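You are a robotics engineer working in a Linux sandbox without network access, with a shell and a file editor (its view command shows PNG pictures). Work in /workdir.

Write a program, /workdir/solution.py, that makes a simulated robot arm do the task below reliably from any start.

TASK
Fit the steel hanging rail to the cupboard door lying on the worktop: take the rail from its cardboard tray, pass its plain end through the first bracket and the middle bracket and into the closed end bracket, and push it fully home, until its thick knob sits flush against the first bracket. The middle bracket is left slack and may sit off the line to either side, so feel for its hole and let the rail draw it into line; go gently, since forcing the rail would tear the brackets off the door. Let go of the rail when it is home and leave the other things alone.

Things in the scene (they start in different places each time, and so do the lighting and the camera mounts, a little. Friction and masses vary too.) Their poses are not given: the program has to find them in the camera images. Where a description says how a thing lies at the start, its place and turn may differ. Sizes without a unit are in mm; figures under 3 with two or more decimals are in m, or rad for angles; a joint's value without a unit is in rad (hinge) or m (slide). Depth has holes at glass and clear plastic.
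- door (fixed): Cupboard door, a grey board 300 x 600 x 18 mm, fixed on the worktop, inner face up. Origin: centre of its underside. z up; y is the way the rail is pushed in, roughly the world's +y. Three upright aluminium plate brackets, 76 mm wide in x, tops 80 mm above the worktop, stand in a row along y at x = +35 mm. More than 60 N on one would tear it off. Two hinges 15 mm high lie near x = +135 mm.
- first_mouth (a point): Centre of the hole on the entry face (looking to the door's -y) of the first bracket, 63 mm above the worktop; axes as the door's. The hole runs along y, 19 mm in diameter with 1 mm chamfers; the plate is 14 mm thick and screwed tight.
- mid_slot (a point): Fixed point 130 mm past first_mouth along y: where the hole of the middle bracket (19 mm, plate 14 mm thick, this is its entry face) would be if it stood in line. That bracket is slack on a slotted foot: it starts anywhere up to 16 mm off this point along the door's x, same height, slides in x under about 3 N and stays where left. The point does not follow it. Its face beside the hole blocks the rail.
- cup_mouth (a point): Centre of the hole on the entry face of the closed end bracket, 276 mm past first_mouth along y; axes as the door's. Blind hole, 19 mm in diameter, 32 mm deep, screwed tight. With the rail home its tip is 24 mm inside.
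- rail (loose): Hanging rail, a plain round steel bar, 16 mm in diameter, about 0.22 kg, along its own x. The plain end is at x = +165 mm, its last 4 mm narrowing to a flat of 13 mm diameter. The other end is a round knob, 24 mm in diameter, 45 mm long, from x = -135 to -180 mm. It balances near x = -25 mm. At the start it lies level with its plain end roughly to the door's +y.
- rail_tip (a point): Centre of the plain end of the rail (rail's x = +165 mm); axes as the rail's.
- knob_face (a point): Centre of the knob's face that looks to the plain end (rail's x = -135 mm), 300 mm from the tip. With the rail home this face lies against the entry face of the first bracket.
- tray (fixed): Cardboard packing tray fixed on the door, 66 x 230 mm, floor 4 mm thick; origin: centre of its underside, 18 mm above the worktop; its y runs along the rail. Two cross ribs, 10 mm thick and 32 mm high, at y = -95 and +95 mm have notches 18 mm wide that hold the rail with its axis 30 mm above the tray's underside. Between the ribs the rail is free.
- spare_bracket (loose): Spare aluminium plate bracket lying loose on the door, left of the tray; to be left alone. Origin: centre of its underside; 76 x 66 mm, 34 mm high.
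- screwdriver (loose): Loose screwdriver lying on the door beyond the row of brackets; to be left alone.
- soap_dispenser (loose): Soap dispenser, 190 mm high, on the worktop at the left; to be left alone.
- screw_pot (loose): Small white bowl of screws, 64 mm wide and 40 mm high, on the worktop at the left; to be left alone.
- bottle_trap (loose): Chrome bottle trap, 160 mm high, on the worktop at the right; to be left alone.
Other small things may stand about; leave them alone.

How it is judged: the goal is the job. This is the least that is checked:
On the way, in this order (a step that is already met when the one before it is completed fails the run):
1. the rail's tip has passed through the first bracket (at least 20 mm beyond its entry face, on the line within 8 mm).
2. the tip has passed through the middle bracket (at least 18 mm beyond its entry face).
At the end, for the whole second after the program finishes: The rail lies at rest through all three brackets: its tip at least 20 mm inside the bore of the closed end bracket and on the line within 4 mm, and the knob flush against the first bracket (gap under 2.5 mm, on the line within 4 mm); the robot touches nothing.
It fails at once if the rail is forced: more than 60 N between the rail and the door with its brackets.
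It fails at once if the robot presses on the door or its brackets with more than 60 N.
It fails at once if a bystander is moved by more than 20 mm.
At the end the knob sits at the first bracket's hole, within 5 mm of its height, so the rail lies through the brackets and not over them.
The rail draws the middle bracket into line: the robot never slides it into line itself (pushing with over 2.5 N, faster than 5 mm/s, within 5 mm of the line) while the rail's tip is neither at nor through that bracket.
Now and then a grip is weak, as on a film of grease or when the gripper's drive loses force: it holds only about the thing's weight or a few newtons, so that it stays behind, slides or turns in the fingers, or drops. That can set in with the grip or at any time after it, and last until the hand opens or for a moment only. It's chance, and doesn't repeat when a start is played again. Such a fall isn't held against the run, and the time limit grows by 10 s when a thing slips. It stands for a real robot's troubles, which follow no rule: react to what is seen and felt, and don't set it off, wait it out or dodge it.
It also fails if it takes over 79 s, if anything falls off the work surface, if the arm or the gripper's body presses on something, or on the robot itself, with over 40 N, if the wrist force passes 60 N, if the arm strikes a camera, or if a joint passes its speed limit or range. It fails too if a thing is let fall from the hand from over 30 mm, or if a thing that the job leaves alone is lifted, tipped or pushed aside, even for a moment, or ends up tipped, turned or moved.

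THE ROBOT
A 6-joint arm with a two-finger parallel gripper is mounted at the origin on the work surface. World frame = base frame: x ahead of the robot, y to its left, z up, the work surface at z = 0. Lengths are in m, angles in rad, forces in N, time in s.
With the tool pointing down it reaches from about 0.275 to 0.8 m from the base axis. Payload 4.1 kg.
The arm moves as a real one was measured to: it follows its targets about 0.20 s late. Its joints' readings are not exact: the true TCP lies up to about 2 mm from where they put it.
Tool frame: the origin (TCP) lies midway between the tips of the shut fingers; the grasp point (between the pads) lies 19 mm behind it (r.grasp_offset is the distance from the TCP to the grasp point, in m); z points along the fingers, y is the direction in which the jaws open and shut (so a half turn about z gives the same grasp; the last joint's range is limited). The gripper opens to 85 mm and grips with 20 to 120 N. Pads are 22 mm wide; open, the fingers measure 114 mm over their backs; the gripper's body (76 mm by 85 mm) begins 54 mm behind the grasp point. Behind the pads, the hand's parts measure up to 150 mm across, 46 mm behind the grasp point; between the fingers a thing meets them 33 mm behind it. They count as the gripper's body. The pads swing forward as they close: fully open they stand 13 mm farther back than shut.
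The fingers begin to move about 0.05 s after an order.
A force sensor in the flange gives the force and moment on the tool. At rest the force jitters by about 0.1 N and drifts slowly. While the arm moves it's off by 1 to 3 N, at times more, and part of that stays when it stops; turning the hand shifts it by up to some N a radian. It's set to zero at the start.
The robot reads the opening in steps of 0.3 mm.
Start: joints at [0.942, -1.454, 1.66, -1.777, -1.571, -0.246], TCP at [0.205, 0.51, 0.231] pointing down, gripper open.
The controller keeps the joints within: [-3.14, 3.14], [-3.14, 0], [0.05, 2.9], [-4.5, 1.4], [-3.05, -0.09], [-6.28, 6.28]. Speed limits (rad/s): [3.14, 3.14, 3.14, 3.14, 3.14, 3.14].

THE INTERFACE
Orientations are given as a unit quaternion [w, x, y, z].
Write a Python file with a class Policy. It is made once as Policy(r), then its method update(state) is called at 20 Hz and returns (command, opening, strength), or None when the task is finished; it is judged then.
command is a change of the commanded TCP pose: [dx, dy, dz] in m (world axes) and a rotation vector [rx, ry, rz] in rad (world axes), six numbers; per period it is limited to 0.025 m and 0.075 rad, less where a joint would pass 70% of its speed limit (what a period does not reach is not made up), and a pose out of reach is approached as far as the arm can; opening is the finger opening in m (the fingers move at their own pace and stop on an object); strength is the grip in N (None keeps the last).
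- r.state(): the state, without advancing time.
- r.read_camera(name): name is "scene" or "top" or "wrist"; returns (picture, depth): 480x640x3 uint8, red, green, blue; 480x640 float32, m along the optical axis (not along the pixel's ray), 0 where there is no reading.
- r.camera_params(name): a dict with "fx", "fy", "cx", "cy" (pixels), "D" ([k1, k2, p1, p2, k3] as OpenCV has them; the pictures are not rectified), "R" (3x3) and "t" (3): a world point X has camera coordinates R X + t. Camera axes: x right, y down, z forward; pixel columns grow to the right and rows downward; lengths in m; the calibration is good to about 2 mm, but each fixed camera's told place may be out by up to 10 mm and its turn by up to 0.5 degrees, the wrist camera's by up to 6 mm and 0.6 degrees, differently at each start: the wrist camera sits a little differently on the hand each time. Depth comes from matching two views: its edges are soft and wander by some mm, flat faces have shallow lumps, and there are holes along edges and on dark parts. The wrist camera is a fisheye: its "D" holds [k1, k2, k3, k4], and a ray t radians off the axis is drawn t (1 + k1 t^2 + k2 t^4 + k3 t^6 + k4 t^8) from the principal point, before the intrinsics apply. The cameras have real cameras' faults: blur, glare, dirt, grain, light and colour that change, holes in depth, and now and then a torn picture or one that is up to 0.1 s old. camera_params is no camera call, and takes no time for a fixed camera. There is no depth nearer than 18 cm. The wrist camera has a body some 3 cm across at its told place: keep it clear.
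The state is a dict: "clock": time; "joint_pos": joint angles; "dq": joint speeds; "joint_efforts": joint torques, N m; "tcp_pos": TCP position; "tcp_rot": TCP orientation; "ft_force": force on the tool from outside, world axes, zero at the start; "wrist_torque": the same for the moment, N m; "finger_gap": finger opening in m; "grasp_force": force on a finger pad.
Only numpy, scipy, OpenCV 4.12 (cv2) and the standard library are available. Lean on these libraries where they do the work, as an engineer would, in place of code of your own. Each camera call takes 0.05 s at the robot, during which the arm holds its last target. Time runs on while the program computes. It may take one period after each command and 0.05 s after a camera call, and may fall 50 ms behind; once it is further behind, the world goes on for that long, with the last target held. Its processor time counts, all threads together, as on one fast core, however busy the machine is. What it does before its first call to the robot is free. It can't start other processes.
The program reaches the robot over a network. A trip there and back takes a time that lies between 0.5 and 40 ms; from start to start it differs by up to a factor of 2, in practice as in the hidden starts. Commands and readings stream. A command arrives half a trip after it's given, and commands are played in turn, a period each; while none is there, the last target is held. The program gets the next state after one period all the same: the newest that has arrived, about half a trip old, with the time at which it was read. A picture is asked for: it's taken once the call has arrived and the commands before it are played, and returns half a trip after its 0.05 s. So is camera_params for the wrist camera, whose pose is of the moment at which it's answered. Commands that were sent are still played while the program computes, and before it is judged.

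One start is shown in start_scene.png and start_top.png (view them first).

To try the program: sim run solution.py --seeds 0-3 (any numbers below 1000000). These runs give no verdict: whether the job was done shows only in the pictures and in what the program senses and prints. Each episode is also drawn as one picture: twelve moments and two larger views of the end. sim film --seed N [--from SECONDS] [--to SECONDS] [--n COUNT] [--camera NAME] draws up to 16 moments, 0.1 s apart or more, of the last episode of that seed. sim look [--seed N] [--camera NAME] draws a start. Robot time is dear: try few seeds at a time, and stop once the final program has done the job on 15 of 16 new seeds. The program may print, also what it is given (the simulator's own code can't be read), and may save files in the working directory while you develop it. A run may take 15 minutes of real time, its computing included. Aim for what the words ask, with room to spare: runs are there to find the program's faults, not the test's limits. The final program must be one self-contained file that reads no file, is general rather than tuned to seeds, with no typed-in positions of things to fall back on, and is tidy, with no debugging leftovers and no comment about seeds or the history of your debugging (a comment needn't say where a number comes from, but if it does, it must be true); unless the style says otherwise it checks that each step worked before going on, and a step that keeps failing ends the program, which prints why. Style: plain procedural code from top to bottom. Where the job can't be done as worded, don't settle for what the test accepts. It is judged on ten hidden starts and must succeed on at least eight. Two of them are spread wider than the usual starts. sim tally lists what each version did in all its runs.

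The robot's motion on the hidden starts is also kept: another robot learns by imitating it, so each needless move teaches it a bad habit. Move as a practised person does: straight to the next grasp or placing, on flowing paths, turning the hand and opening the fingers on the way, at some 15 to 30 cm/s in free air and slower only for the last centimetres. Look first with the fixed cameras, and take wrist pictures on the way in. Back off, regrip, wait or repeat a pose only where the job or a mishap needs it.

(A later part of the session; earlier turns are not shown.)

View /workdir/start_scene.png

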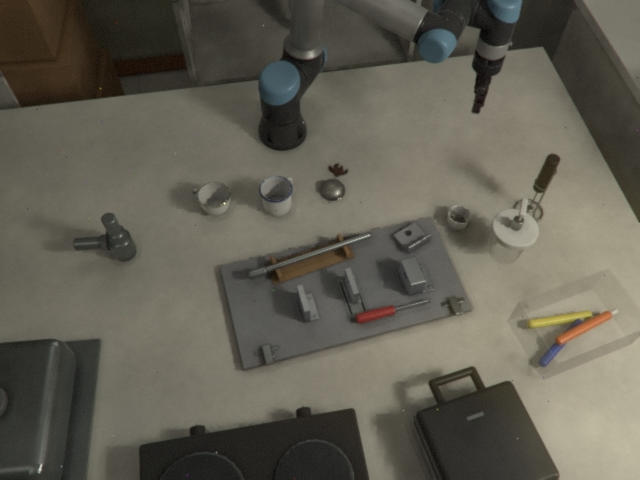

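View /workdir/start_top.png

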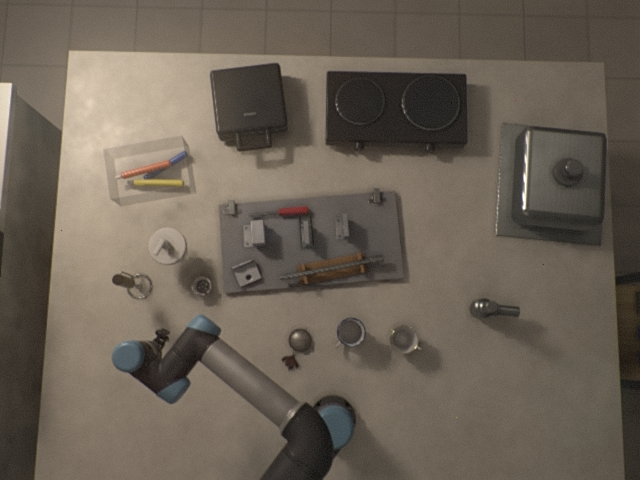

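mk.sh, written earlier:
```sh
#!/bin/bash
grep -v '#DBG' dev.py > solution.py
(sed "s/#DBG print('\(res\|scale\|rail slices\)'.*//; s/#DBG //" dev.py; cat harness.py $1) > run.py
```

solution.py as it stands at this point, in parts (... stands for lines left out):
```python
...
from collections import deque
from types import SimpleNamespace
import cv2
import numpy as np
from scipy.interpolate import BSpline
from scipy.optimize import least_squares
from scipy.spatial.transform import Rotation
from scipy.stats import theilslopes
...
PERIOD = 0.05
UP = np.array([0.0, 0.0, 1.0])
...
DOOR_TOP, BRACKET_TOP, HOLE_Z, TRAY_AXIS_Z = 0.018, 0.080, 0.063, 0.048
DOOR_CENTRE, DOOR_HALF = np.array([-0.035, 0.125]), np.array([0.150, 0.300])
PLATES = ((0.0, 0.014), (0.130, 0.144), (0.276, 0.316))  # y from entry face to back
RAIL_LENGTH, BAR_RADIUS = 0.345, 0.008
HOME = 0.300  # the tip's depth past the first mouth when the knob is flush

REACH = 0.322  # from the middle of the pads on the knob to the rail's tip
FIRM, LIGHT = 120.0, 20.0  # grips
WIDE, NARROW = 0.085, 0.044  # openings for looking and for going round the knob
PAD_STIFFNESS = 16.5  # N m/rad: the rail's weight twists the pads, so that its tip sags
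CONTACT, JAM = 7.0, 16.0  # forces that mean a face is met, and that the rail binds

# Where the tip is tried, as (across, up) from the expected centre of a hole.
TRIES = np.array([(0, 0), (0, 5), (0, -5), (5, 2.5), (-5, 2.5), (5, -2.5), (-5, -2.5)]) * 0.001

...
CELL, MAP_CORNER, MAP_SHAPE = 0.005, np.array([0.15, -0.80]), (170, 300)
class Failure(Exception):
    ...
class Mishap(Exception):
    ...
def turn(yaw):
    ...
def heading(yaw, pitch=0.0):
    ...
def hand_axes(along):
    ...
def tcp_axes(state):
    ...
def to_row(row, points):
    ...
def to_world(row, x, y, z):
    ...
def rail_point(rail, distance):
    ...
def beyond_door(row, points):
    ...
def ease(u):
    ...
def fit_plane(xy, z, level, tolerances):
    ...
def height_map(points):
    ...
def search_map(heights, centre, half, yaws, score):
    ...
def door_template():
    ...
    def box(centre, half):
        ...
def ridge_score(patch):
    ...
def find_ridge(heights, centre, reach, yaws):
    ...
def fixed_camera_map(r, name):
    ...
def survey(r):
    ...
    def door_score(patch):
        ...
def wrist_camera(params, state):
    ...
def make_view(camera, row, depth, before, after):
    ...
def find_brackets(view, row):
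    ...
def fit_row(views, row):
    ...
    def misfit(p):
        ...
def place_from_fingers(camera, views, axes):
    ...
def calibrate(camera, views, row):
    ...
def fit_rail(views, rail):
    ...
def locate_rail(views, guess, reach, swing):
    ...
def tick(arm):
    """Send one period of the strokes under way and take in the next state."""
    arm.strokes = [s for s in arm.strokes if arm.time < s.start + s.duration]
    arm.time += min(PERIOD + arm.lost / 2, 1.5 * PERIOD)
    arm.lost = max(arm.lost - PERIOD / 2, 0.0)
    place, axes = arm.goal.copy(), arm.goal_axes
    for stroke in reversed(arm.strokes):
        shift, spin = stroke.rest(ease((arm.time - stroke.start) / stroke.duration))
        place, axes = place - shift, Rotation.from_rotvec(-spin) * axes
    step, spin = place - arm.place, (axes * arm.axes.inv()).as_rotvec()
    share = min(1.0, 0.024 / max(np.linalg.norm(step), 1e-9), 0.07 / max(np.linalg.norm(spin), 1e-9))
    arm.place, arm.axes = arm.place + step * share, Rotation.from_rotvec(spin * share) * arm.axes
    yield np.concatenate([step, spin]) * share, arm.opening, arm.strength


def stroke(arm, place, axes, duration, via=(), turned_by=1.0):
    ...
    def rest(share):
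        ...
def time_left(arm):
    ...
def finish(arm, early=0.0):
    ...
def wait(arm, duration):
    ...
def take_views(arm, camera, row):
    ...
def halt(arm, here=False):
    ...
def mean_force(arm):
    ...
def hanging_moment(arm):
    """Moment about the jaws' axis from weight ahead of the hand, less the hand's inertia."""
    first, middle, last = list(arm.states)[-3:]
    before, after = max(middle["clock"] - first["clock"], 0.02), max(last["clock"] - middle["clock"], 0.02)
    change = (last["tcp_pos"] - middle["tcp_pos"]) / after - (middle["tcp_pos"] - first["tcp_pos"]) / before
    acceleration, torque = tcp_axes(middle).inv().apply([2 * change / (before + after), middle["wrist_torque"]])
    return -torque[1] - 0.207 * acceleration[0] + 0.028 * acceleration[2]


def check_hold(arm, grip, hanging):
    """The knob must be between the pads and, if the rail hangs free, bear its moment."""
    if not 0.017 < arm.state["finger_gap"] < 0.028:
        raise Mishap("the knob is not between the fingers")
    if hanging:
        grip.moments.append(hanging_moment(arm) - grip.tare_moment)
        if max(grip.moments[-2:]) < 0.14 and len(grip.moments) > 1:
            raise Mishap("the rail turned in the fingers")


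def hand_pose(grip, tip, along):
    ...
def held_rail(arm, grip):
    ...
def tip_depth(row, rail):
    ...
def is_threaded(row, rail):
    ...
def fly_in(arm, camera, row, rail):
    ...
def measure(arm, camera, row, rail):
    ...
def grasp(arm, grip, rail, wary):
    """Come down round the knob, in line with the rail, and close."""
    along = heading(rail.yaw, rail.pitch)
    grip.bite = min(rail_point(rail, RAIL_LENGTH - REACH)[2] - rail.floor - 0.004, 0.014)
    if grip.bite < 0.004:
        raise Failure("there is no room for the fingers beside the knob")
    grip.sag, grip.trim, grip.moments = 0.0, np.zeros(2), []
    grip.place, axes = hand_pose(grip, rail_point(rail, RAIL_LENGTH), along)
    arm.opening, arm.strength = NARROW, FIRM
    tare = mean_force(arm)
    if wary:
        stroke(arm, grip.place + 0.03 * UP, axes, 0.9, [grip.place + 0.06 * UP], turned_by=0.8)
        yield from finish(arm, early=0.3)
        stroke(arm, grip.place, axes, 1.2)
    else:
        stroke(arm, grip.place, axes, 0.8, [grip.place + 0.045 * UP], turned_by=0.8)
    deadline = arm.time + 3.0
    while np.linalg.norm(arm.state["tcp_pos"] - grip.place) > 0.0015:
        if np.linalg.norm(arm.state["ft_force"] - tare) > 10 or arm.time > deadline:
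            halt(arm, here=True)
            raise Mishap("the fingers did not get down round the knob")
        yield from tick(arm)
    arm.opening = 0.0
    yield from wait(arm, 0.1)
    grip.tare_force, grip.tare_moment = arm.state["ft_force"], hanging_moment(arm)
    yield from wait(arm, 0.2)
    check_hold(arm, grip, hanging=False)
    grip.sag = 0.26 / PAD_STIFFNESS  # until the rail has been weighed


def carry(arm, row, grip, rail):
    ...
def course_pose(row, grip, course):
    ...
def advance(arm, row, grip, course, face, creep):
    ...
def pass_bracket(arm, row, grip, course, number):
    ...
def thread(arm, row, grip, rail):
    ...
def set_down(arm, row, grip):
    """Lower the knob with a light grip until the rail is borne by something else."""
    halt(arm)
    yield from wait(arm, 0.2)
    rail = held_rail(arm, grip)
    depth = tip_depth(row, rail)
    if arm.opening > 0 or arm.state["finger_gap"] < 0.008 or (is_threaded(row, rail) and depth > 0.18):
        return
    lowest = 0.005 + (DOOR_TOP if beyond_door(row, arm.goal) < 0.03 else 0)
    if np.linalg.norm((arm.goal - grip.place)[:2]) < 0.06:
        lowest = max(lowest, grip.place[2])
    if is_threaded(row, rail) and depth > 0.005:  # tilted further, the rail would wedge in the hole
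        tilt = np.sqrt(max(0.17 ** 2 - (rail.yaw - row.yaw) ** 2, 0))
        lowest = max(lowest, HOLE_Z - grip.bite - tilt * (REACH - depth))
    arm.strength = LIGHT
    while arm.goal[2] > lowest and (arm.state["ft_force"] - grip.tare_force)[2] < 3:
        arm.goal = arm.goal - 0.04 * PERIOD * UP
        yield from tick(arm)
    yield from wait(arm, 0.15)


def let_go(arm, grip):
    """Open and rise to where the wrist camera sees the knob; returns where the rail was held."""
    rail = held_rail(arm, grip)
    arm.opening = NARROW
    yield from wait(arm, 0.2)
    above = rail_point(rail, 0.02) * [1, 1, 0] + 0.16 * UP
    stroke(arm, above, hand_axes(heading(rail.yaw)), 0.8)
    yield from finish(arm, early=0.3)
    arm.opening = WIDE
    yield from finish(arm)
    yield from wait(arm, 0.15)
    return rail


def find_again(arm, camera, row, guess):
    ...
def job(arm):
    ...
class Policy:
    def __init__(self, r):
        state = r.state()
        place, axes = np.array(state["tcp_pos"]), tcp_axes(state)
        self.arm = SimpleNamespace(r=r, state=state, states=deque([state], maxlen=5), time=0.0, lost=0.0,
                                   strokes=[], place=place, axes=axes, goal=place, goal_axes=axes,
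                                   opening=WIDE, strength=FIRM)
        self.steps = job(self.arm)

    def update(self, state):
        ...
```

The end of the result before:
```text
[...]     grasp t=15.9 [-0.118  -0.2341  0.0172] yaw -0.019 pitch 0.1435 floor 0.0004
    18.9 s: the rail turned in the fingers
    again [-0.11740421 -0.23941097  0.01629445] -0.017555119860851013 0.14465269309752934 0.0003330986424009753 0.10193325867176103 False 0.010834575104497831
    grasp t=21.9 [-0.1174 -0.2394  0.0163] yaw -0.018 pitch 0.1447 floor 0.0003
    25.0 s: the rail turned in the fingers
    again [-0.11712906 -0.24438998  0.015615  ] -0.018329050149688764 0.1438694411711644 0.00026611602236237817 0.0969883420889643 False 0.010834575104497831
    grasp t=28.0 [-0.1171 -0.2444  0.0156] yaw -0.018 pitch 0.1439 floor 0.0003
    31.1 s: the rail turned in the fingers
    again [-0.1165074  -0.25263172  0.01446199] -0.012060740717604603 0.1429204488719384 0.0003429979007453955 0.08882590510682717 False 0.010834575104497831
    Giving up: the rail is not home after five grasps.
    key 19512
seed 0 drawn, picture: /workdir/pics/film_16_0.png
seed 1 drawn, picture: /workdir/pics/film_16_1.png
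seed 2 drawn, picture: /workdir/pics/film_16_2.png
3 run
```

```bash
cd /workdir; cat > lg.py <<'E'
import pickle,sys
exec(open('solution.py').read())
np.set_printoptions(suppress=True,linewidth=200)
info,log,pics=pickle.load(open(f'data/r_{sys.argv[1]}.pkl','rb'));row=info['row'];T=turn(row.yaw)
t0,t1,k=float(sys.argv[2]),float(sys.argv[3]),int(sys.argv[4])
for n,(st,cmd,op) in enumerate(log):
    if t0<=st['clock']<=t1 and n%k==0:
        a=tcp_axes(st).as_matrix();tip=to_row(row,st['tcp_pos']+.322*a[:,0]-.014*a[:,2])
        hm=hanging_moment(SimpleNamespace(states=[l[0] for l in log[n-2:n+1]]))
        print('%.2f'%st['clock'],np.round(to_row(row,st['tcp_pos'])*1e3).astype(int),np.round(tip*1e3,1),np.round(st['ft_force']@T,1),np.round(st['wrist_torque']@T,2),'%.2f %.1f %.0f'%(hm,st['finger_gap']*1e3,st['grasp_force']))
E
python3 lg.py 19512 5.5 8.2 2; echo;python3 lg.py 19512 11.3 13.6 1; sim film --seed 2 --from 6.5 --to 14 --n 16
```

```text
5.58 [-113  -84   62] [-121.5  237.9   75.6] [-1.   1.7  0.3] [-0.01  0.01  0.01] -0.00 44.1 0
5.68 [-113  -84   48] [-121.8  238.3   61.8] [ 0.8  0.2 -0.7] [0.   0.   0.01] -0.02 44.1 0
5.78 [-113  -83   40] [-122.   238.5   53.5] [0.2 0.8 0.4] [-0.02 -0.    0.02] -0.02 44.1 0
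5.88 [-113  -83   36] [-122.1  238.5   49.8] [0.4 0.  0.1] [-0.    0.    0.01] -0.01 44.1 0
5.98 [-113  -83   35] [-122.   238.6   48.4] [0.1 0.8 0.4] [-0.    0.01  0.01] 0.01 44.1 0
6.08 [-113  -83   34] [-122.   238.5   47.8] [0.  0.7 0.1] [-0.01 -0.    0.01] 0.01 31.9 0
6.18 [-113  -83   34] [-122.   238.5   47.7] [-0.6  1.   3.3] [0.11 0.17 0.05] 0.01 20.0 118
6.28 [-113  -83   34] [-121.9  238.5   47.7] [-0.7  1.   3.6] [0.09 0.25 0.08] -0.11 20.0 118
6.38 [-113  -83   34] [-122.   238.5   48. ] [-0.2  1.2  2. ] [0.1  0.1  0.04] -0.11 20.0 118
6.48 [-113  -83   36] [-122.2  238.6   50.4] [ 0.1  0.9 -1.9] [-0.17 -0.01 -0.  ] 0.12 20.0 118
6.58 [-113  -83   41] [-122.2  238.6   56. ] [ 0.5  0.3 -2.8] [-0.25  0.01  0.01] 0.30 20.0 118
6.68 [-113  -83   47] [-122.1  238.5   63.6] [ 0.2  0.7 -3.1] [-0.27  0.01  0.01] 0.27 20.0 118
6.78 [-113  -83   54] [-122.1  238.3   71.1] [ 0.9  0.6 -2.3] [-0.24 -0.01  0.01] 0.28 20.0 118
6.88 [-113  -85   58] [-122.3  236.5   76.2] [ 0.9  1.1 -1.3] [-0.23 -0.    0.02] 0.29 20.0 118
6.98 [-113  -90   60] [-122.9  232.    78.5] [ 0.6  1.  -1.4] [-0.23 -0.02  0.01] 0.29 20.0 118
7.08 [-114  -97   60] [-123.7  224.4   79.4] [ 0.   1.4 -1.8] [-0.24 -0.01  0.01] 0.30 20.0 118
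7.18 [-115 -108   61] [-124.5  213.7   79.8] [ 0.1  1.2 -1.5] [-0.24 -0.02  0.02] 0.31 20.0 118
7.28 [-116 -121   61] [-125.2  200.1   79.9] [-0.   0.7 -0.9] [-0.24 -0.01  0.01] 0.29 20.0 118
7.38 [-117 -138   61] [-125.6  184.1   80. ] [-0.1  1.6 -1.1] [ 0.01 -0.    0.03] 0.29 20.0 116
7.48 [-118 -156   61] [-125.5  165.7   80.1] [ 0.4  0.8 -1.8] [-0.21 -0.03 -0.07] 0.08 19.7 120
7.58 [-118 -175   61] [-125.1  146.2   80. ] [ 0.9 -0.8 -0.9] [-0.46 -0.    0.01] 0.29 19.7 120
7.68 [-119 -188   61] [-124.7  133.5   80. ] [ 0.3 -1.1 -1.9] [-0.45  0.    0.02] 0.32 19.7 120
7.78 [-119 -194   61] [-124.7  127.9   79.8] [-0.5  0.6 -2. ] [-0.36  0.    0.03] 0.32 19.7 120
7.88 [-119 -196   59] [-124.7  125.8   78.3] [-0.1  0.1 -1.7] [-0.32  0.    0.02] 0.30 19.7 120
7.98 [-119 -197   56] [-124.7  125.    75.4] [ 0.3  0.8 -0.3] [-0.05 -0.02 -0.01] 0.20 19.7 120
8.08 [-119 -197   53] [-124.7  124.7   71.9] [0.1 1.  1.8] [ 0.2  -0.01 -0.  ] -0.09 19.7 120
8.18 [-119 -197   49] [-124.6  124.6   68.2] [ 0.6 -0.3  3.2] [ 0.43 -0.09 -0.07] -0.30 19.7 120

11.32 [-119 -198   27] [-109.7  120.2   79.5] [-0.2  0.2  0.7] [-0.2  0.   0. ] 0.20 44.1 0
11.37 [-119 -198   26] [-109.7  120.3   77.7] [ 0.  -0.1  0.2] [-0.21 -0.   -0.01] 0.20 44.1 0
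11.42 [-119 -198   24] [-109.7  120.3   75.8] [0.5 0.5 0.6] [-0.2   0.01  0.01] 0.21 44.1 0
11.47 [-119 -198   22] [-109.7  120.2   74.1] [0.2 0.1 0.2] [-0.21  0.    0.01] 0.20 44.1 0
11.52 [-119 -198   20] [-109.7  120.2   72.5] [ 0.5  0.1 -0.3] [-0.21  0.02  0.  ] 0.20 44.1 0
11.57 [-119 -198   19] [-109.7  120.2   70.9] [ 0.   0.2 -0.2] [-0.21  0.02  0.  ] 0.21 44.1 0
11.62 [-119 -198   17] [-109.7  120.2   69.5] [ 0.4  0.8 -0.3] [-0.2   0.01  0.02] 0.20 44.1 0
11.67 [-119 -198   16] [-109.7  120.3   68.2] [ 0.4  0.3 -0.2] [-0.21  0.02 -0.  ] 0.20 44.1 0
11.72 [-119 -198   15] [-109.7  120.3   67.2] [0.6 0.3 0.4] [-0.2   0.01  0.  ] 0.21 44.1 0
11.77 [-119 -198   14] [-109.7  120.3   66.3] [0.5 0.5 0.5] [-0.21  0.01  0.01] 0.20 44.1 0
11.82 [-119 -198   14] [-109.7  120.3   65.6] [0.7 0.1 0.6] [-0.21 -0.01 -0.  ] 0.21 44.1 0
11.87 [-119 -198   13] [-109.7  120.3   65.2] [0.8 0.3 0.4] [-0.2  -0.    0.01] 0.20 44.1 0
11.92 [-119 -198   13] [-109.7  120.3   64.9] [0.4 0.4 0.6] [-0.21  0.01 -0.  ] 0.19 39.1 0
11.97 [-119 -198   13] [-109.7  120.3   64.8] [0.5 0.4 0.5] [-0.2   0.01  0.01] 0.21 31.9 0
12.02 [-119 -198   13] [-109.7  120.3   64.6] [0.6 0.3 0.4] [-0.21  0.01  0.02] 0.20 24.4 0
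12.07 [-119 -198   13] [-109.7  120.2   64.6] [ 0.2 -0.1  3.4] [-0.13  0.12  0.07] 0.22 20.3 118
12.12 [-119 -198   13] [-109.6  120.2   64.6] [0.2 0.1 3.2] [-0.12  0.13  0.08] 0.12 20.3 117
12.17 [-119 -198   13] [-109.6  120.2   64.6] [0.1 0.4 3.2] [-0.11  0.14  0.08] 0.13 20.3 117
12.22 [-119 -198   13] [-109.6  120.2   64.6] [ 0.4 -0.1  3. ] [-0.14  0.09  0.07] 0.11 20.3 117
12.27 [-119 -198   13] [-109.7  120.3   64.6] [ 0.8 -0.4  0.9] [-0.26  0.01  0.05] 0.14 20.3 117
12.32 [-119 -198   14] [-109.7  120.3   64.8] [ 0.4 -0.5 -0.8] [-0.37  0.04  0.02] 0.26 20.3 118
12.37 [-119 -198   15] [-109.8  120.4   65.2] [ 0.2  0.2 -1.5] [-0.43  0.02  0.03] 0.36 20.3 118
12.42 [-119 -198   17] [-109.8  120.6   65.9] [ 0.2  0.2 -2.1] [-0.49  0.02 -0.  ] 0.41 20.3 118
12.47 [-119 -198   20] [-109.8  120.8   66.9] [ 0.  -0.4 -2.9] [-0.53  0.03 -0.01] 0.47 20.3 118
12.52 [-119 -198   24] [-109.8  121.1   68.1] [ 0.9 -0.7 -3. ] [-0.45  0.04  0.  ] 0.52 20.3 118
12.57 [-119 -198   28] [-109.7  121.3   69.5] [ 0.5  0.2 -3. ] [-0.46  0.01  0.02] 0.44 20.3 118
12.62 [-119 -198   33] [-109.7  121.6   70.9] [ 0.3 -0.5 -2. ] [-0.42  0.    0.  ] 0.46 20.3 118
12.67 [-119 -198   38] [-109.7  121.8   72.5] [ 0.3  0.  -1.8] [-0.39  0.01  0.01] 0.43 20.3 118
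12.72 [-119 -199   42] [-109.7  122.    74. ] [ 0.8  0.2 -1.7] [-0.37  0.02  0.02] 0.39 20.3 118
12.77 [-119 -199   47] [-109.6  122.1   75.4] [ 0.5  0.8 -1.7] [-0.34  0.03  0.  ] 0.37 20.3 118
12.82 [-119 -199   51] [-109.6  122.    76.7] [ 0.   1.2 -1.4] [-0.29  0.02  0.01] 0.36 20.3 118
12.87 [-118 -200   54] [-109.5  121.5   77.8] [-0.1  1.8 -1.2] [-0.25  0.03  0.  ] 0.33 20.3 118
12.92 [-118 -201   56] [-109.2  120.2   78.6] [-0.4  1.1 -1.8] [-0.22  0.03 -0.  ] 0.32 20.3 118
12.97 [-118 -203   58] [-108.8  118.2   79.2] [ 0.3  1.  -1.7] [-0.22  0.04  0.  ] 0.29 20.3 118
13.02 [-117 -206   59] [-108.3  115.7   79.5] [ 0.2  0.6 -2. ] [-0.33  0.01  0.02] 0.27 20.3 118
13.07 [-117 -208   60] [-107.9  113.5   79.7] [ 0.6  0.5 -2.3] [-0.36  0.02  0.02] 0.31 20.3 118
13.12 [-117 -210   60] [-107.5  111.9   79.8] [ 0.3  0.4 -1.9] [-0.33  0.01 -0.  ] 0.32 20.3 118
13.17 [-116 -211   61] [-107.4  110.9   79.9] [ 0.2  0.4 -1.5] [-0.32  0.01  0.  ] 0.29 20.3 118
13.22 [-116 -211   61] [-107.2  110.2   79.8] [-0.   0.4 -1.9] [-0.3   0.02  0.02] 0.30 20.3 118
13.27 [-116 -212   60] [-107.2  109.8   79.3] [ 0.   1.  -1.6] [-0.3  0.   0. ] 0.28 20.3 118
13.32 [-116 -212   59] [-107.1  109.5   78.3] [ 0.4  0.9 -1.6] [-0.3   0.    0.01] 0.29 20.3 118
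13.37 [-116 -212   58] [-107.1  109.4   76.9] [ 0.2  0.5 -1.7] [-0.29  0.02  0.01] 0.29 20.3 118
13.42 [-116 -212   56] [-107.1  109.3   75.3] [-0.1  0.  -1.6] [-0.29  0.01  0.01] 0.29 20.3 118
13.47 [-116 -212   55] [-107.1  109.2   73.6] [-0.   0.5 -1.5] [-0.3   0.    0.02] 0.28 20.3 118
13.52 [-116 -212   53] [-107.1  109.2   71.8] [-0.   0.5 -1.5] [-0.3   0.    0.01] 0.30 20.3 118
13.57 [-116 -212   51] [-107.1  109.2   69.9] [-0.2  0.8 -1.8] [-0.3   0.02  0.01] 0.30 20.3 118
picture: /workdir/pics/part_0_2.png
```

```bash
cd /workdir; python3 lg.py 19512 7.3 7.55 1; python3 lg.py 19512 7.9 9 1;python3 lg.py 19512 13.5 15.2 3; python3 lg.py 60156 8 14.5 2
```

View /workdir/pics/part_0_2.png

```text
7.33 [-117 -129   61] [-125.5  192.4   80. ] [-0.2  1.8 -2.7] [-0.24  0.    0.01] 0.29 20.0 118
7.38 [-117 -138   61] [-125.6  184.1   80. ] [-0.1  1.6 -1.1] [ 0.01 -0.    0.03] 0.29 20.0 116
7.43 [-118 -146   61] [-125.6  175.2   80.1] [ 1.3  1.  -1.4] [-0.02 -0.32 -0.34] 0.04 19.7 120
7.48 [-118 -156   61] [-125.5  165.7   80.1] [ 0.4  0.8 -1.8] [-0.21 -0.03 -0.07] 0.08 19.7 120
7.53 [-118 -166   61] [-125.4  155.9   80.1] [ 0.7  0.6 -1.8] [-0.3   0.01 -0.  ] 0.25 19.7 120
7.93 [-119 -196   58] [-124.7  125.3   76.9] [ 0.   0.3 -1.3] [-0.22 -0.02 -0.01] 0.31 19.7 120
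7.98 [-119 -197   56] [-124.7  125.    75.4] [ 0.3  0.8 -0.3] [-0.05 -0.02 -0.01] 0.20 19.7 120
8.03 [-119 -197   55] [-124.7  124.8   73.7] [0.4 1.  0.5] [ 0.09 -0.01 -0.01] 0.04 19.7 120
8.08 [-119 -197   53] [-124.7  124.7   71.9] [0.1 1.  1.8] [ 0.2  -0.01 -0.  ] -0.09 19.7 120
8.13 [-119 -197   51] [-124.7  124.6   70.1] [0.3 0.4 2.5] [ 0.3  -0.07 -0.03] -0.20 19.7 120
8.18 [-119 -197   49] [-124.6  124.6   68.2] [ 0.6 -0.3  3.2] [ 0.43 -0.09 -0.07] -0.30 19.7 120
8.23 [-119 -197   47] [-124.5  124.5   66.2] [0.6 0.  3.9] [ 0.51 -0.16 -0.1 ] -0.43 19.7 121
8.28 [-119 -197   45] [-124.5  124.5   64.3] [1.2 0.2 4.3] [ 0.7  -0.31 -0.23] -0.51 19.7 121
8.33 [-119 -197   43] [-124.4  124.6   62.5] [ 1.7 -0.2  4.5] [ 0.69 -0.34 -0.23] -0.70 19.7 121
8.38 [-119 -197   42] [-124.4  124.5   61.1] [2.  0.1 5.1] [ 0.84 -0.45 -0.31] -0.68 19.7 121
8.43 [-119 -197   41] [-124.3  124.5   60.2] [ 2.6 -0.2  5.2] [ 0.86 -0.47 -0.34] -0.84 19.7 121
8.48 [-119 -197   40] [-124.5  124.5   59.4] [0.8 0.2 0.1] [-0.03  0.02 -0.01] -0.85 24.7 0
8.53 [-119 -197   40] [-124.7  124.5   58.8] [0.4 0.6 0.3] [-0.04  0.02  0.  ] 0.02 31.9 0
8.58 [-119 -197   39] [-124.8  124.5   58.5] [ 0.3  0.3 -0.2] [-0.03  0.01  0.01] 0.03 39.4 0
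8.63 [-119 -197   39] [-124.8  124.5   58.4] [0.3 0.1 0.1] [-0.03  0.01  0.  ] 0.03 43.8 0
8.68 [-119 -197   39] [-124.8  124.5   58.3] [ 0.5  0.3 -0. ] [-0.03  0.01  0.  ] 0.03 44.1 0
8.73 [-119 -197   40] [-124.8  124.5   58.8] [ 0.7  0.1 -1.1] [-0.03 -0.    0.01] 0.02 44.1 0
8.78 [-119 -197   41] [-124.9  124.5   60.2] [ 0.4  0.1 -1.1] [-0.02  0.01  0.02] 0.02 44.1 0
8.83 [-119 -197   44] [-124.9  124.5   62.9] [ 0.1 -0.  -0.6] [-0.03  0.01 -0.  ] 0.01 44.1 0
8.88 [-119 -197   48] [-124.8  124.4   67.1] [ 0.2  0.7 -1.4] [-0.03  0.01  0.  ] 0.02 44.1 0
8.93 [-119 -198   54] [-124.8  124.2   72.8] [ 0.2  1.  -1.5] [-0.03  0.04  0.02] 0.02 44.1 0
8.98 [-119 -198   62] [-124.6  123.9   79.8] [-0.1  0.3 -0.6] [-0.04  0.    0.01] 0.02 44.1 0
13.57 [-116 -212   51] [-107.1  109.2   69.9] [-0.2  0.8 -1.8] [-0.3   0.02  0.01] 0.30 20.3 118
13.72 [-116 -212   45] [-107.1  109.2   64. ] [ 0.3  0.1 -1.9] [-0.3   0.01  0.01] 0.29 20.3 118
13.87 [-116 -212   39] [-107.1  109.2   58. ] [-0.   0.2 -1.2] [-0.13  0.13  0.1 ] 0.24 20.3 118
14.02 [-116 -212   33] [-107.3  109.2   52.1] [-2.7 -0.1 -0.2] [0.08 0.64 0.51] -0.05 20.3 118
14.17 [-116 -212   27] [-107.4  109.2   46.1] [-1.6  0.1  1.9] [0.22 0.71 0.57] -0.07 20.3 118
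14.32 [-116 -212   21] [-107.3  109.3   40.2] [-2.3  1.4  3.8] [0.76 0.72 0.59] -0.55 20.3 119
14.47 [-116 -212   16] [-107.3  109.4   35.1] [-2.6  1.5  5. ] [1.29 0.64 0.55] -1.11 20.3 119
14.62 [-116 -212   14] [-107.1  109.2   32.8] [0.3 1.  0.5] [-0.05  0.01  0.01] 0.04 32.2 0
14.77 [-116 -212   13] [-107.1  109.2   32.3] [0.5 0.7 0. ] [-0.03  0.01  0.01] 0.04 44.1 0
14.92 [-116 -212   19] [-107.2  109.2   38. ] [-0.7  0.6 -1.2] [-0.02 -0.   -0.  ] 0.03 44.1 0
15.07 [-116 -213   40] [-107.   108.6   58.7] [-0.3  0.5 -0.5] [-0.04  0.01  0.03] 0.01 44.1 0
8.09 [-121 -300   61] [-126.1   21.9   80.3] [ 0.6  2.  -1.9] [-0.33  0.07 -0.  ] 0.27 20.0 118
8.19 [-110 -320   61] [-112.9    1.9   80.3] [ 0.7  2.6 -2.8] [-0.37  0.08  0.  ] 0.29 20.0 118
8.29 [ -96 -336   61] [-96.8 -14.5  80. ] [-0.   1.6 -0.9] [-0.38  0.05 -0.01] 0.28 20.0 118
8.39 [ -78 -348   60] [-78.8 -26.4  79.3] [ 1.   1.1 -1.6] [-0.41  0.02 -0.  ] 0.32 20.0 118
8.49 [ -60 -356   59] [-60.1 -33.8  78.1] [ 1.8  1.5 -2.5] [-0.37 -0.01 -0.02] 0.30 20.0 118
8.59 [ -42 -359   57] [-42.  -37.4  76.2] [ 1.1  1.8 -2.2] [-0.37 -0.03 -0.01] 0.29 20.0 118
8.69 [ -26 -358   54] [-25.9 -36.8  73.8] [ 1.5  0.8 -2.7] [-0.4  -0.09 -0.03] 0.31 20.0 118
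8.79 [ -14 -353   52] [-13.7 -31.6  71.5] [ 2.3  1.3 -2.3] [-0.36 -0.1  -0.03] 0.30 20.0 118
8.89 [  -6 -346   50] [ -6.3 -24.   70. ] [ 1.5  1.  -2.5] [-0.29 -0.09 -0.02] 0.30 20.0 118
8.99 [  -3 -338   49] [ -2.6 -16.7  69.3] [ 1.7  1.8 -2.4] [-0.26 -0.05 -0.01] 0.31 20.0 118
9.09 [  -1 -333   49] [ -1.1 -11.3  69. ] [ 1.6  1.1 -2.4] [-0.29 -0.02 -0.03] 0.30 20.0 118
9.19 [   0 -329   49] [-0.5 -6.9 68.9] [ 1.8  1.5 -1.4] [-0.26 -0.02 -0.01] 0.29 20.0 118
9.29 [   0 -325   49] [-0.2 -3.8 68.9] [ 1.4  2.4 -2.1] [-0.28 -0.   -0.03] 0.30 20.0 118
9.39 [   0 -323   49] [-0.1 -1.3 68.8] [ 1.2  1.5 -2.3] [-0.31 -0.   -0.01] 0.29 20.0 118
9.49 [   0 -321   49] [-0.1  0.9 68.8] [ 1.5  1.5 -2.4] [-0.3  -0.01 -0.02] 0.29 20.0 118
9.59 [   0 -319   49] [-0.1  2.9 68.8] [ 1.5  1.7 -1.7] [-0.3  -0.01 -0.03] 0.30 20.0 118
9.69 [   0 -317   49] [-0.1  4.9 68.8] [ 2.1  1.6 -1.7] [-0.29 -0.01 -0.02] 0.29 20.0 118
9.79 [   0 -315   49] [-0.1  6.9 68.8] [ 1.1  1.2 -1.5] [-0.28 -0.   -0.02] 0.30 20.0 118
9.89 [   0 -313   49] [-0.1  9.  68.8] [ 1.3  0.7 -2.1] [-0.37  0.01 -0.  ] 0.29 20.0 118
9.99 [   0 -307   49] [-0.  14.2 68.7] [ 1.1  0.6 -2.7] [-0.41  0.01 -0.01] 0.31 20.0 118
10.09 [   1 -298   49] [-0.  24.1 68.8] [ 2.1  0.9 -2.2] [-0.4   0.02 -0.02] 0.31 20.0 118
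10.19 [   3 -284   49] [-0.3 37.5 68.8] [ 1.8  2.  -1.2] [-0.34  0.01 -0.02] 0.29 20.0 118
10.29 [   6 -269   49] [-0.9 52.4 68.8] [ 2.9  0.6 -1.8] [-0.3  -0.   -0.02] 0.29 20.0 118
10.39 [   8 -253   49] [-1.9 68.  68.8] [ 1.8  1.3 -2.1] [-0.29 -0.03 -0.02] 0.31 20.0 118
10.49 [  10 -238   49] [-3.2 83.6 68.8] [ 2.4  1.4 -2.1] [-0.26 -0.04 -0.02] 0.31 20.0 118
10.59 [  11 -224   49] [-4.3 97.8 68.8] [ 2.5  1.8 -2.4] [-0.23 -0.03 -0.02] 0.32 20.0 118
10.69 [  11 -212   49] [ -5.2 109.6  68.8] [ 1.5  1.4 -2.2] [-0.24 -0.02 -0.02] 0.31 20.0 118
10.79 [  11 -203   49] [ -5.8 118.3  68.8] [ 1.6  2.6 -1.8] [-0.21 -0.02 -0.02] 0.30 20.0 118
10.89 [  11 -197   49] [ -6.2 123.8  68.9] [ 1.9  2.2 -2.2] [-0.25 -0.02 -0.03] 0.29 20.0 118
10.99 [  10 -194   49] [ -6.4 127.2  68.8] [ 2.   1.6 -2. ] [-0.29 -0.01 -0.02] 0.30 20.0 118
11.09 [  10 -192   49] [ -6.6 129.7  68.8] [ 1.5  1.5 -2.1] [-0.28 -0.02 -0.03] 0.30 20.0 118
11.19 [  10 -189   49] [ -6.7 131.9  68.8] [ 1.6  1.7 -1.8] [-0.29 -0.03 -0.03] 0.31 20.0 118
11.29 [  10 -187   49] [ -6.8 133.9  68.8] [ 1.8  1.2 -2.2] [-0.31 -0.02 -0.03] 0.31 20.0 118
11.39 [  10 -185   49] [ -6.9 136.   68.8] [ 2.2  1.5 -2.3] [-0.28 -0.03 -0.01] 0.29 20.0 118
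11.49 [  10 -183   49] [ -7.  137.8  68.8] [ 2.   1.  -2.2] [-0.33 -0.02 -0.04] 0.28 20.0 118
11.59 [  10 -180   49] [ -7.1 141.1  68.8] [ 1.3  1.  -2.1] [-0.38 -0.03 -0.03] 0.30 20.0 118
11.69 [   9 -173   49] [ -7.1 148.6  68.7] [ 1.4  0.7 -2.7] [-0.42 -0.05 -0.02] 0.30 20.0 118
11.79 [   7 -161   49] [ -6.3 160.6  68.8] [ 1.9  1.3 -2.1] [-0.41  0.04  0.07] 0.30 20.0 118
11.89 [   4 -146   49] [ -4.2 175.1  68.7] [ 1.3  1.1 -1.5] [-0.65  0.03  0.4 ] 0.38 20.0 118
11.99 [   1 -131   49] [ -0.7 190.5  68.7] [ 1.3 -0.9 -2.4] [-0.64  0.25  0.54] 0.65 20.0 118
12.09 [  -1 -115   49] [  2.7 206.3  68.7] [ 1.   0.3 -2.9] [-0.59  0.32  0.56] 0.61 20.0 118
12.19 [  -2 -100   49] [  4.9 222.1  68.7] [-0.4  1.1 -1.4] [-0.57  0.3   0.51] 0.60 20.0 118
12.29 [ -2 -84  49] [  4.5 237.1  68.7] [ 0.2  1.  -1.5] [-0.35  0.38  0.33] 0.56 20.0 118
12.39 [ -1 -71  49] [  2.5 250.2  68.8] [ 1.6  1.1 -2.1] [-0.27  0.1   0.08] 0.36 20.0 118
12.49 [  0 -61  49] [  1.1 260.6  68.8] [ 1.1  1.9 -1.4] [-0.23 -0.01 -0.01] 0.29 20.0 118
12.59 [  0 -54  49] [  0.3 267.6  68.8] [ 1.8  2.7 -1.8] [-0.23 -0.02 -0.02] 0.30 20.0 118
12.69 [  0 -50  49] [  0.  271.8  68.8] [ 1.1  1.8 -1.4] [-0.28 -0.   -0.01] 0.28 20.0 118
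12.79 [  0 -47  49] [ -0.1 274.7  68.8] [ 1.   1.4 -1.9] [-0.28 -0.01 -0.02] 0.31 20.0 118
12.89 [  0 -45  49] [ -0.1 277.   68.8] [ 1.9  1.4 -2.2] [-0.28 -0.   -0.03] 0.31 20.0 118
12.99 [  0 -43  49] [ -0.1 279.1  68.8] [ 2.   0.9 -1.9] [-0.28 -0.   -0.02] 0.31 20.0 118
13.09 [  0 -41  49] [ -0.1 281.2  68.8] [ 1.7  1.9 -2.2] [-0.29 -0.01 -0.02] 0.30 20.0 118
13.19 [  0 -39  49] [ -0.1 283.   68.7] [ 1.2  1.1 -2. ] [-0.32 -0.   -0.01] 0.28 20.0 118
13.29 [  0 -36  49] [ -0.  286.2  68.8] [ 1.8  1.6 -1.9] [-0.34 -0.   -0.02] 0.31 20.0 118
13.39 [  0 -31  49] [ -0.1 290.9  68.8] [ 1.4  1.9 -2.2] [-0.27 -0.01 -0.01] 0.29 20.0 118
13.49 [  0 -27  49] [ -0.1 294.6  68.8] [ 1.3  1.7 -1.8] [-0.26 -0.03 -0.02] 0.29 20.0 118
13.59 [  0 -25  49] [ -0.1 296.8  68.8] [ 1.6  1.  -2.1] [-0.29  0.01 -0.02] 0.30 20.0 118
13.69 [  0 -23  49] [ -0.1 298.4  68.8] [ 1.7  1.4 -2.3] [-0.29 -0.   -0.02] 0.30 20.0 118
13.79 [  0 -22  49] [ -0.1 299.7  68.7] [ 1.5 -2.8 -2.2] [-1.46  0.1   0.  ] 0.30 20.0 118
13.89 [  0 -22  49] [  0.1 300.   68.1] [  0.6 -11.6  -2.6] [-3.72  0.28  0.08] 2.60 20.0 118
13.99 [  0 -21  49] [  0.1 300.9  68.8] [1.9 1.9 0. ] [ 0.03  0.   -0.02] 0.10 32.2 0
14.09 [  0 -21  49] [ -0.1 300.5  68.9] [1.5 1.7 0.2] [-0.02 -0.   -0.02] 0.04 43.8 0
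14.19 [  0 -22  49] [ -0.1 300.1  69.4] [2.  1.6 0.1] [-0.04 -0.01 -0.03] 0.02 44.1 0
14.29 [  0 -22  53] [ -0.2 299.8  73.1] [ 1.2  2.1 -0.6] [-0.03  0.   -0.01] 0.01 44.1 0
14.39 [  0 -22  63] [ -0.2 299.6  82. ] [ 1.2  1.4 -0.6] [-0.03 -0.   -0.01] 0.01 44.1 0
14.49 [  0 -23  77] [  0.1 299.1  95.9] [ 1.4  2.6 -1.2] [-0.01 -0.01 -0.02] 0.02 44.1 0
```

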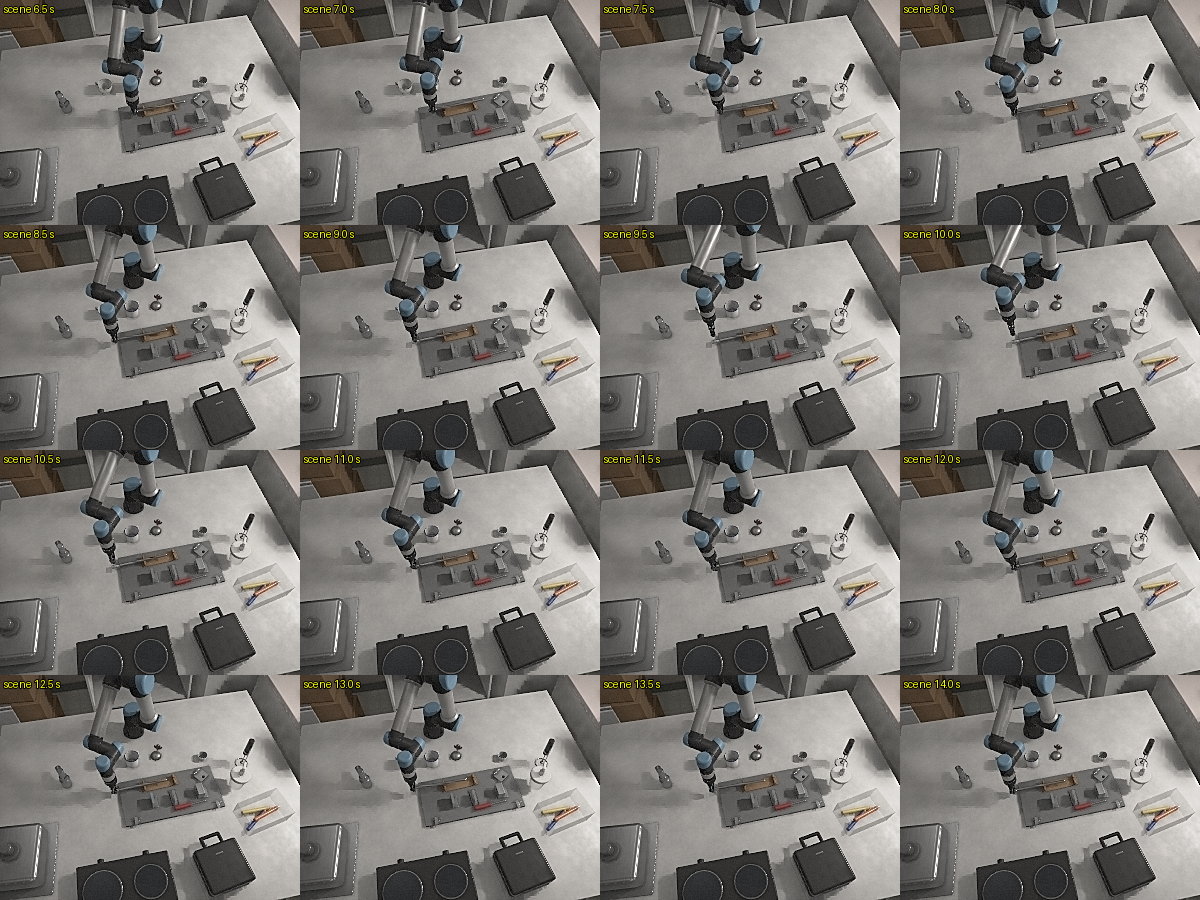

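```bash
cd /workdir; python3 - <<'E'
s=open('dev.py').read()
s=s.replace('''less the hand's inertia."""''','''less the hand's weight and inertia."""''')
s=s.replace('''    acceleration, torque = tcp_axes(middle).inv().apply([2 * change / (before + after), middle["wrist_torque"]])
    return -torque[1] - 0.207 * acceleration[0] + 0.028 * acceleration[2]
''','''    acceleration, torque, up = tcp_axes(middle).inv().apply(
        [2 * change / (before + after), middle["wrist_torque"], UP])
    return -torque[1] - 1.73 * up[0] - 0.207 * acceleration[0] + 0.028 * acceleration[2]
''')
s=s.replace("if max(grip.moments[-2:]) < 0.14 and len(grip.moments) > 1:","if grip.moments[-1] < 0.12:")
s=s.replace("FIRM, LIGHT = 120.0, 20.0  # grips\n","STRENGTH = 120.0\n").replace("WIDE, NARROW = 0.085, 0.044  # openings for looking and for going round the knob","WIDE, NARROW, LOOSE = 0.085, 0.044, 0.0228  # openings: to look, to go round the knob, to let it pivot")
s=s.replace("arm.opening, arm.strength = NARROW, FIRM","arm.opening = NARROW").replace("arm.opening, arm.strength","arm.opening, STRENGTH").replace("opening=WIDE, strength=FIRM)","opening=WIDE)")
s=s.replace("    arm.strength = LIGHT\n",'''    if arm.state["grasp_force"] > 40:
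        arm.opening = arm.state["finger_gap"] + 0.003
''').replace("WIDE, NARROW, LOOSE = 0.085, 0.044, 0.0228  # openings: to look, to go round the knob, to let it pivot","WIDE, NARROW = 0.085, 0.044  # openings for looking and for going round the knob")
open('dev.py','w').write(s)
E
./mk.sh; sim run run.py --seeds 2-5; python3 lg.py 19512 7.5 9.5 2
```

```text
seed 2: ran (16.42 s, 0.31 s of it while the program computed)
  peaks (forces smoothed over 0.04 s; joint_speed as a share of its limit): {'wrist_N': 15.34, 'joint_speed': 0.28}
  printed:
    mount [5.5 2.6 2.1] [ 6.7  0.3 -1.6] ages [-0.006 -0.002  0.005  0.005  0.004 -0.003 -0.003  0.005  0.004  0.006
     -0.001 -0.002]
    row namespace(origin=array([0.60219874, 0.01380267, 0.        ]), yaw=np.float64(0.025667202286409098), slack=np.float64(0.010836526105403688)) 12
    grasp t=4.8 [-0.1126 -0.1062  0.0478] yaw 0.027 pitch -0.0010 floor 0.0184
     face 0.000 True t=9.7 depth 0.0050 sag 0.0156 [0. 0.]
     face 0.130 True t=11.4 depth 0.1348 sag 0.0156 [0. 0.]
     face 0.276 True t=13.1 depth 0.2801 sag 0.0156 [0. 0.]
     face 0.300 False t=13.9 depth 0.3002 sag 0.0156 [0. 0.]
    final (np.float64(0.30124397756807253), np.float64(0.300241561010868), array([0.0010397 , 0.00625083, 0.06161485]), np.float64(-0.006747054636952517), np.float64(0.0009558219950870617))
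    The rail is home.
    key 19512
seed 3: ran (17.24 s, 0.28 s of it while the program computed)
  peaks (forces smoothed over 0.04 s; joint_speed as a share of its limit): {'wrist_N': 13.88, 'joint_speed': 0.32}
  printed:
    mount [-4.   5.7  3.1] [2.  0.  0.5] ages [-0.005 -0.003  0.006  0.007 -0.001 -0.001  0.007 -0.005 -0.001 -0.006
      0.004  0.   ]
    row namespace(origin=array([ 0.68854794, -0.09471359,  0.        ]), yaw=np.float64(0.1381773291230187), slack=np.float64(-0.012013518907634291)) 12
    grasp t=5.6 [-0.1246 -0.0818  0.0481] yaw -0.030 pitch -0.0019 floor 0.0183
     face 0.000 True t=10.5 depth 0.0050 sag 0.0178 [0. 0.]
     face 0.130 True t=12.2 depth 0.1346 sag 0.0178 [0. 0.]
     face 0.276 True t=13.9 depth 0.2802 sag 0.0178 [0. 0.]
     face 0.300 False t=14.7 depth 0.3003 sag 0.0178 [0. 0.]
    final (np.float64(0.30104690545494944), np.float64(0.3002539002677323), array([-0.00044305,  0.00604692,  0.06167261]), np.float64(-0.0003038921034626829), np.float64(-9.407597919246844e-06))
    The rail is home.
    key 30788
seed 4: ran (21.18 s, 0.27 s of it while the program computed)
  peaks (forces smoothed over 0.04 s; joint_speed as a share of its limit): {'wrist_N': 13.8, 'joint_speed': 0.2}
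  printed:
    mount [-1.2  5.7  6.1] [ 0.9  0.8 -5.9] ages [-0.004 -0.007  0.003  0.004  0.004 -0.002 -0.002 -0.004 -0.007  0.002
      0.007 -0.003  0.001]
    row namespace(origin=array([ 0.59386771, -0.04465469,  0.        ]), yaw=np.float64(-0.13296239875895857), slack=np.float64(0.004701444640521031)) 13
    grasp t=5.0 [-0.1345 -0.1104  0.0482] yaw -0.070 pitch -0.0034 floor 0.0183
    7.0 s: the rail turned in the fingers
    again [-0.13254183 -0.10953589  0.04750451] -0.062084511677373305 0.0011177246764158648 0.018398344320881076 0.23479921267926993 False 0.004701444640521031
    grasp t=8.7 [-0.1325 -0.1095  0.0475] yaw -0.062 pitch 0.0011 floor 0.0184
     face 0.000 True t=14.4 depth 0.0050 sag 0.0202 [0. 0.]
     face 0.130 True t=16.0 depth 0.1341 sag 0.0202 [0. 0.]
     face 0.276 True t=17.7 depth 0.2809 sag 0.0202 [0. 0.]
     face 0.300 False t=18.7 depth 0.3017 sag 0.0202 [0. 0.]
    final (np.float64(0.29970217564195545), np.float64(0.3016762212718506), array([0.00258328, 0.00471435, 0.06139421]), np.float64(0.009079227318631977), np.float64(0.0002755548798360471))
    The rail is home.
    key 39504
seed 5: ran (17.18 s, 0.3 s of it while the program computed)
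  peaks (forces smoothed over 0.04 s; joint_speed as a share of its limit): {'wrist_N': 14.52, 'joint_speed': 0.29}
  printed:
    mount [ 1.3  2.4 -2.7] [-1.3 -1.  -4.1] ages [-0.004 -0.005  0.004  0.003 -0.004  0.001  0.005  0.003  0.004 -0.002
     -0.001 -0.   ]
    row namespace(origin=array([ 0.541487  , -0.02825848,  0.        ]), yaw=np.float64(-0.057920503873326645), slack=np.float64(0.006750443736559039)) 12
    grasp t=5.2 [-0.1171 -0.0838  0.0477] yaw 0.078 pitch -0.0017 floor 0.0184
     face 0.000 True t=10.3 depth 0.0050 sag 0.0172 [0. 0.]
     face 0.130 True t=11.9 depth 0.1340 sag 0.0172 [0. 0.]
     face 0.276 True t=13.6 depth 0.2809 sag 0.0172 [0. 0.]
     face 0.300 False t=14.7 depth 0.3029 sag 0.0172 [0. 0.]
    final (np.float64(0.30111632785805253), np.float64(0.30288658485844455), array([0.00158558, 0.00612265, 0.06154819]), np.float64(-0.0060973904514906585), np.float64(-0.0023809116940534825))
    The rail is home.
    key 36312
seed 2 drawn, picture: /workdir/pics/film_20_2.png
seed 3 drawn, picture: /workdir/pics/film_20_3.png
seed 4 drawn, picture: /workdir/pics/film_20_4.png
seed 5 drawn, picture: /workdir/pics/film_20_5.png
4 run
7.51 [-118 -156   61] [-124.9  165.8   80. ] [ 1.   0.9 -2.6] [-0.26  0.    0.  ] 0.27 20.0 118
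7.61 [-118 -176   61] [-124.3  145.6   80.1] [ 0.7  0.6 -0.7] [-0.27  0.    0.01] 0.26 20.0 118
7.71 [-118 -198   61] [-123.1  124.    80.1] [ 0.   0.7 -2.6] [-0.26  0.02  0.02] 0.27 20.0 118
7.81 [-117 -220   61] [-121.   101.2   80.1] [-1.1  0.4 -1.6] [-0.28  0.02  0.02] 0.27 20.0 118
7.91 [-115 -244   61] [-118.    77.8   80.2] [-1.   0.  -1.7] [-0.29  0.02  0.02] 0.26 20.0 118
8.01 [-112 -268   61] [-113.7   54.1   80.2] [-0.   0.9 -0.9] [-0.29  0.04  0.03] 0.26 20.0 118
8.11 [-106 -291   61] [-107.5   30.8   80.2] [ 1.   0.6 -0.4] [-0.33  0.06  0.02] 0.26 20.0 118
8.21 [ -98 -313   61] [-98.5   8.9  80.3] [-1.1  0.3 -2.2] [-0.36  0.08  0.01] 0.27 20.0 118
8.31 [ -86 -332   61] [-86.1  -9.9  80. ] [-0.6  0.7 -2.7] [-0.39  0.09  0.03] 0.26 20.0 118
8.41 [ -71 -346   60] [-70.5 -23.9  79.3] [ 0.5 -0.2 -1.8] [-0.42  0.06  0.01] 0.27 20.0 118
8.51 [ -53 -355   59] [-53.1 -32.8  77.8] [-0.2 -0.3 -2.1] [-0.38 -0.    0.02] 0.27 20.0 118
8.61 [ -36 -359   56] [-35.9 -36.8  75.4] [ 0.5 -0.6 -2.6] [-0.41 -0.04 -0.01] 0.27 20.0 118
8.71 [ -21 -357   54] [-21.  -35.6  72.6] [ 0.9 -0.5 -3.1] [-0.41 -0.08 -0.02] 0.28 20.0 118
8.81 [ -10 -351   51] [-10.4 -29.5  70.3] [ 1.1 -0.8 -1.6] [-0.33 -0.1  -0.  ] 0.25 20.0 118
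8.91 [  -5 -343   50] [ -4.6 -21.7  68.9] [ 0.4  0.3 -2.1] [-0.27 -0.06 -0.  ] 0.28 20.0 118
9.01 [  -2 -337   49] [ -1.9 -15.   68.3] [-0.3  0.8 -1.7] [-0.23 -0.04 -0.02] 0.26 20.0 118
9.11 [  -1 -332   49] [ -0.8 -10.4  68. ] [ 0.   0.3 -1.9] [-0.29 -0.02  0.01] 0.27 20.0 118
9.21 [   0 -328   49] [-0.3 -6.5 67.9] [ 0.4  0.  -2.6] [-0.26 -0.01 -0.01] 0.24 20.0 118
9.31 [   0 -325   49] [-0.2 -3.6 67.9] [ 0.4  0.2 -2. ] [-0.28  0.   -0.  ] 0.26 20.0 118
9.41 [   0 -323   49] [-0.1 -1.2 67.9] [ 0.   0.4 -1.8] [-0.28  0.    0.  ] 0.26 20.0 118
```

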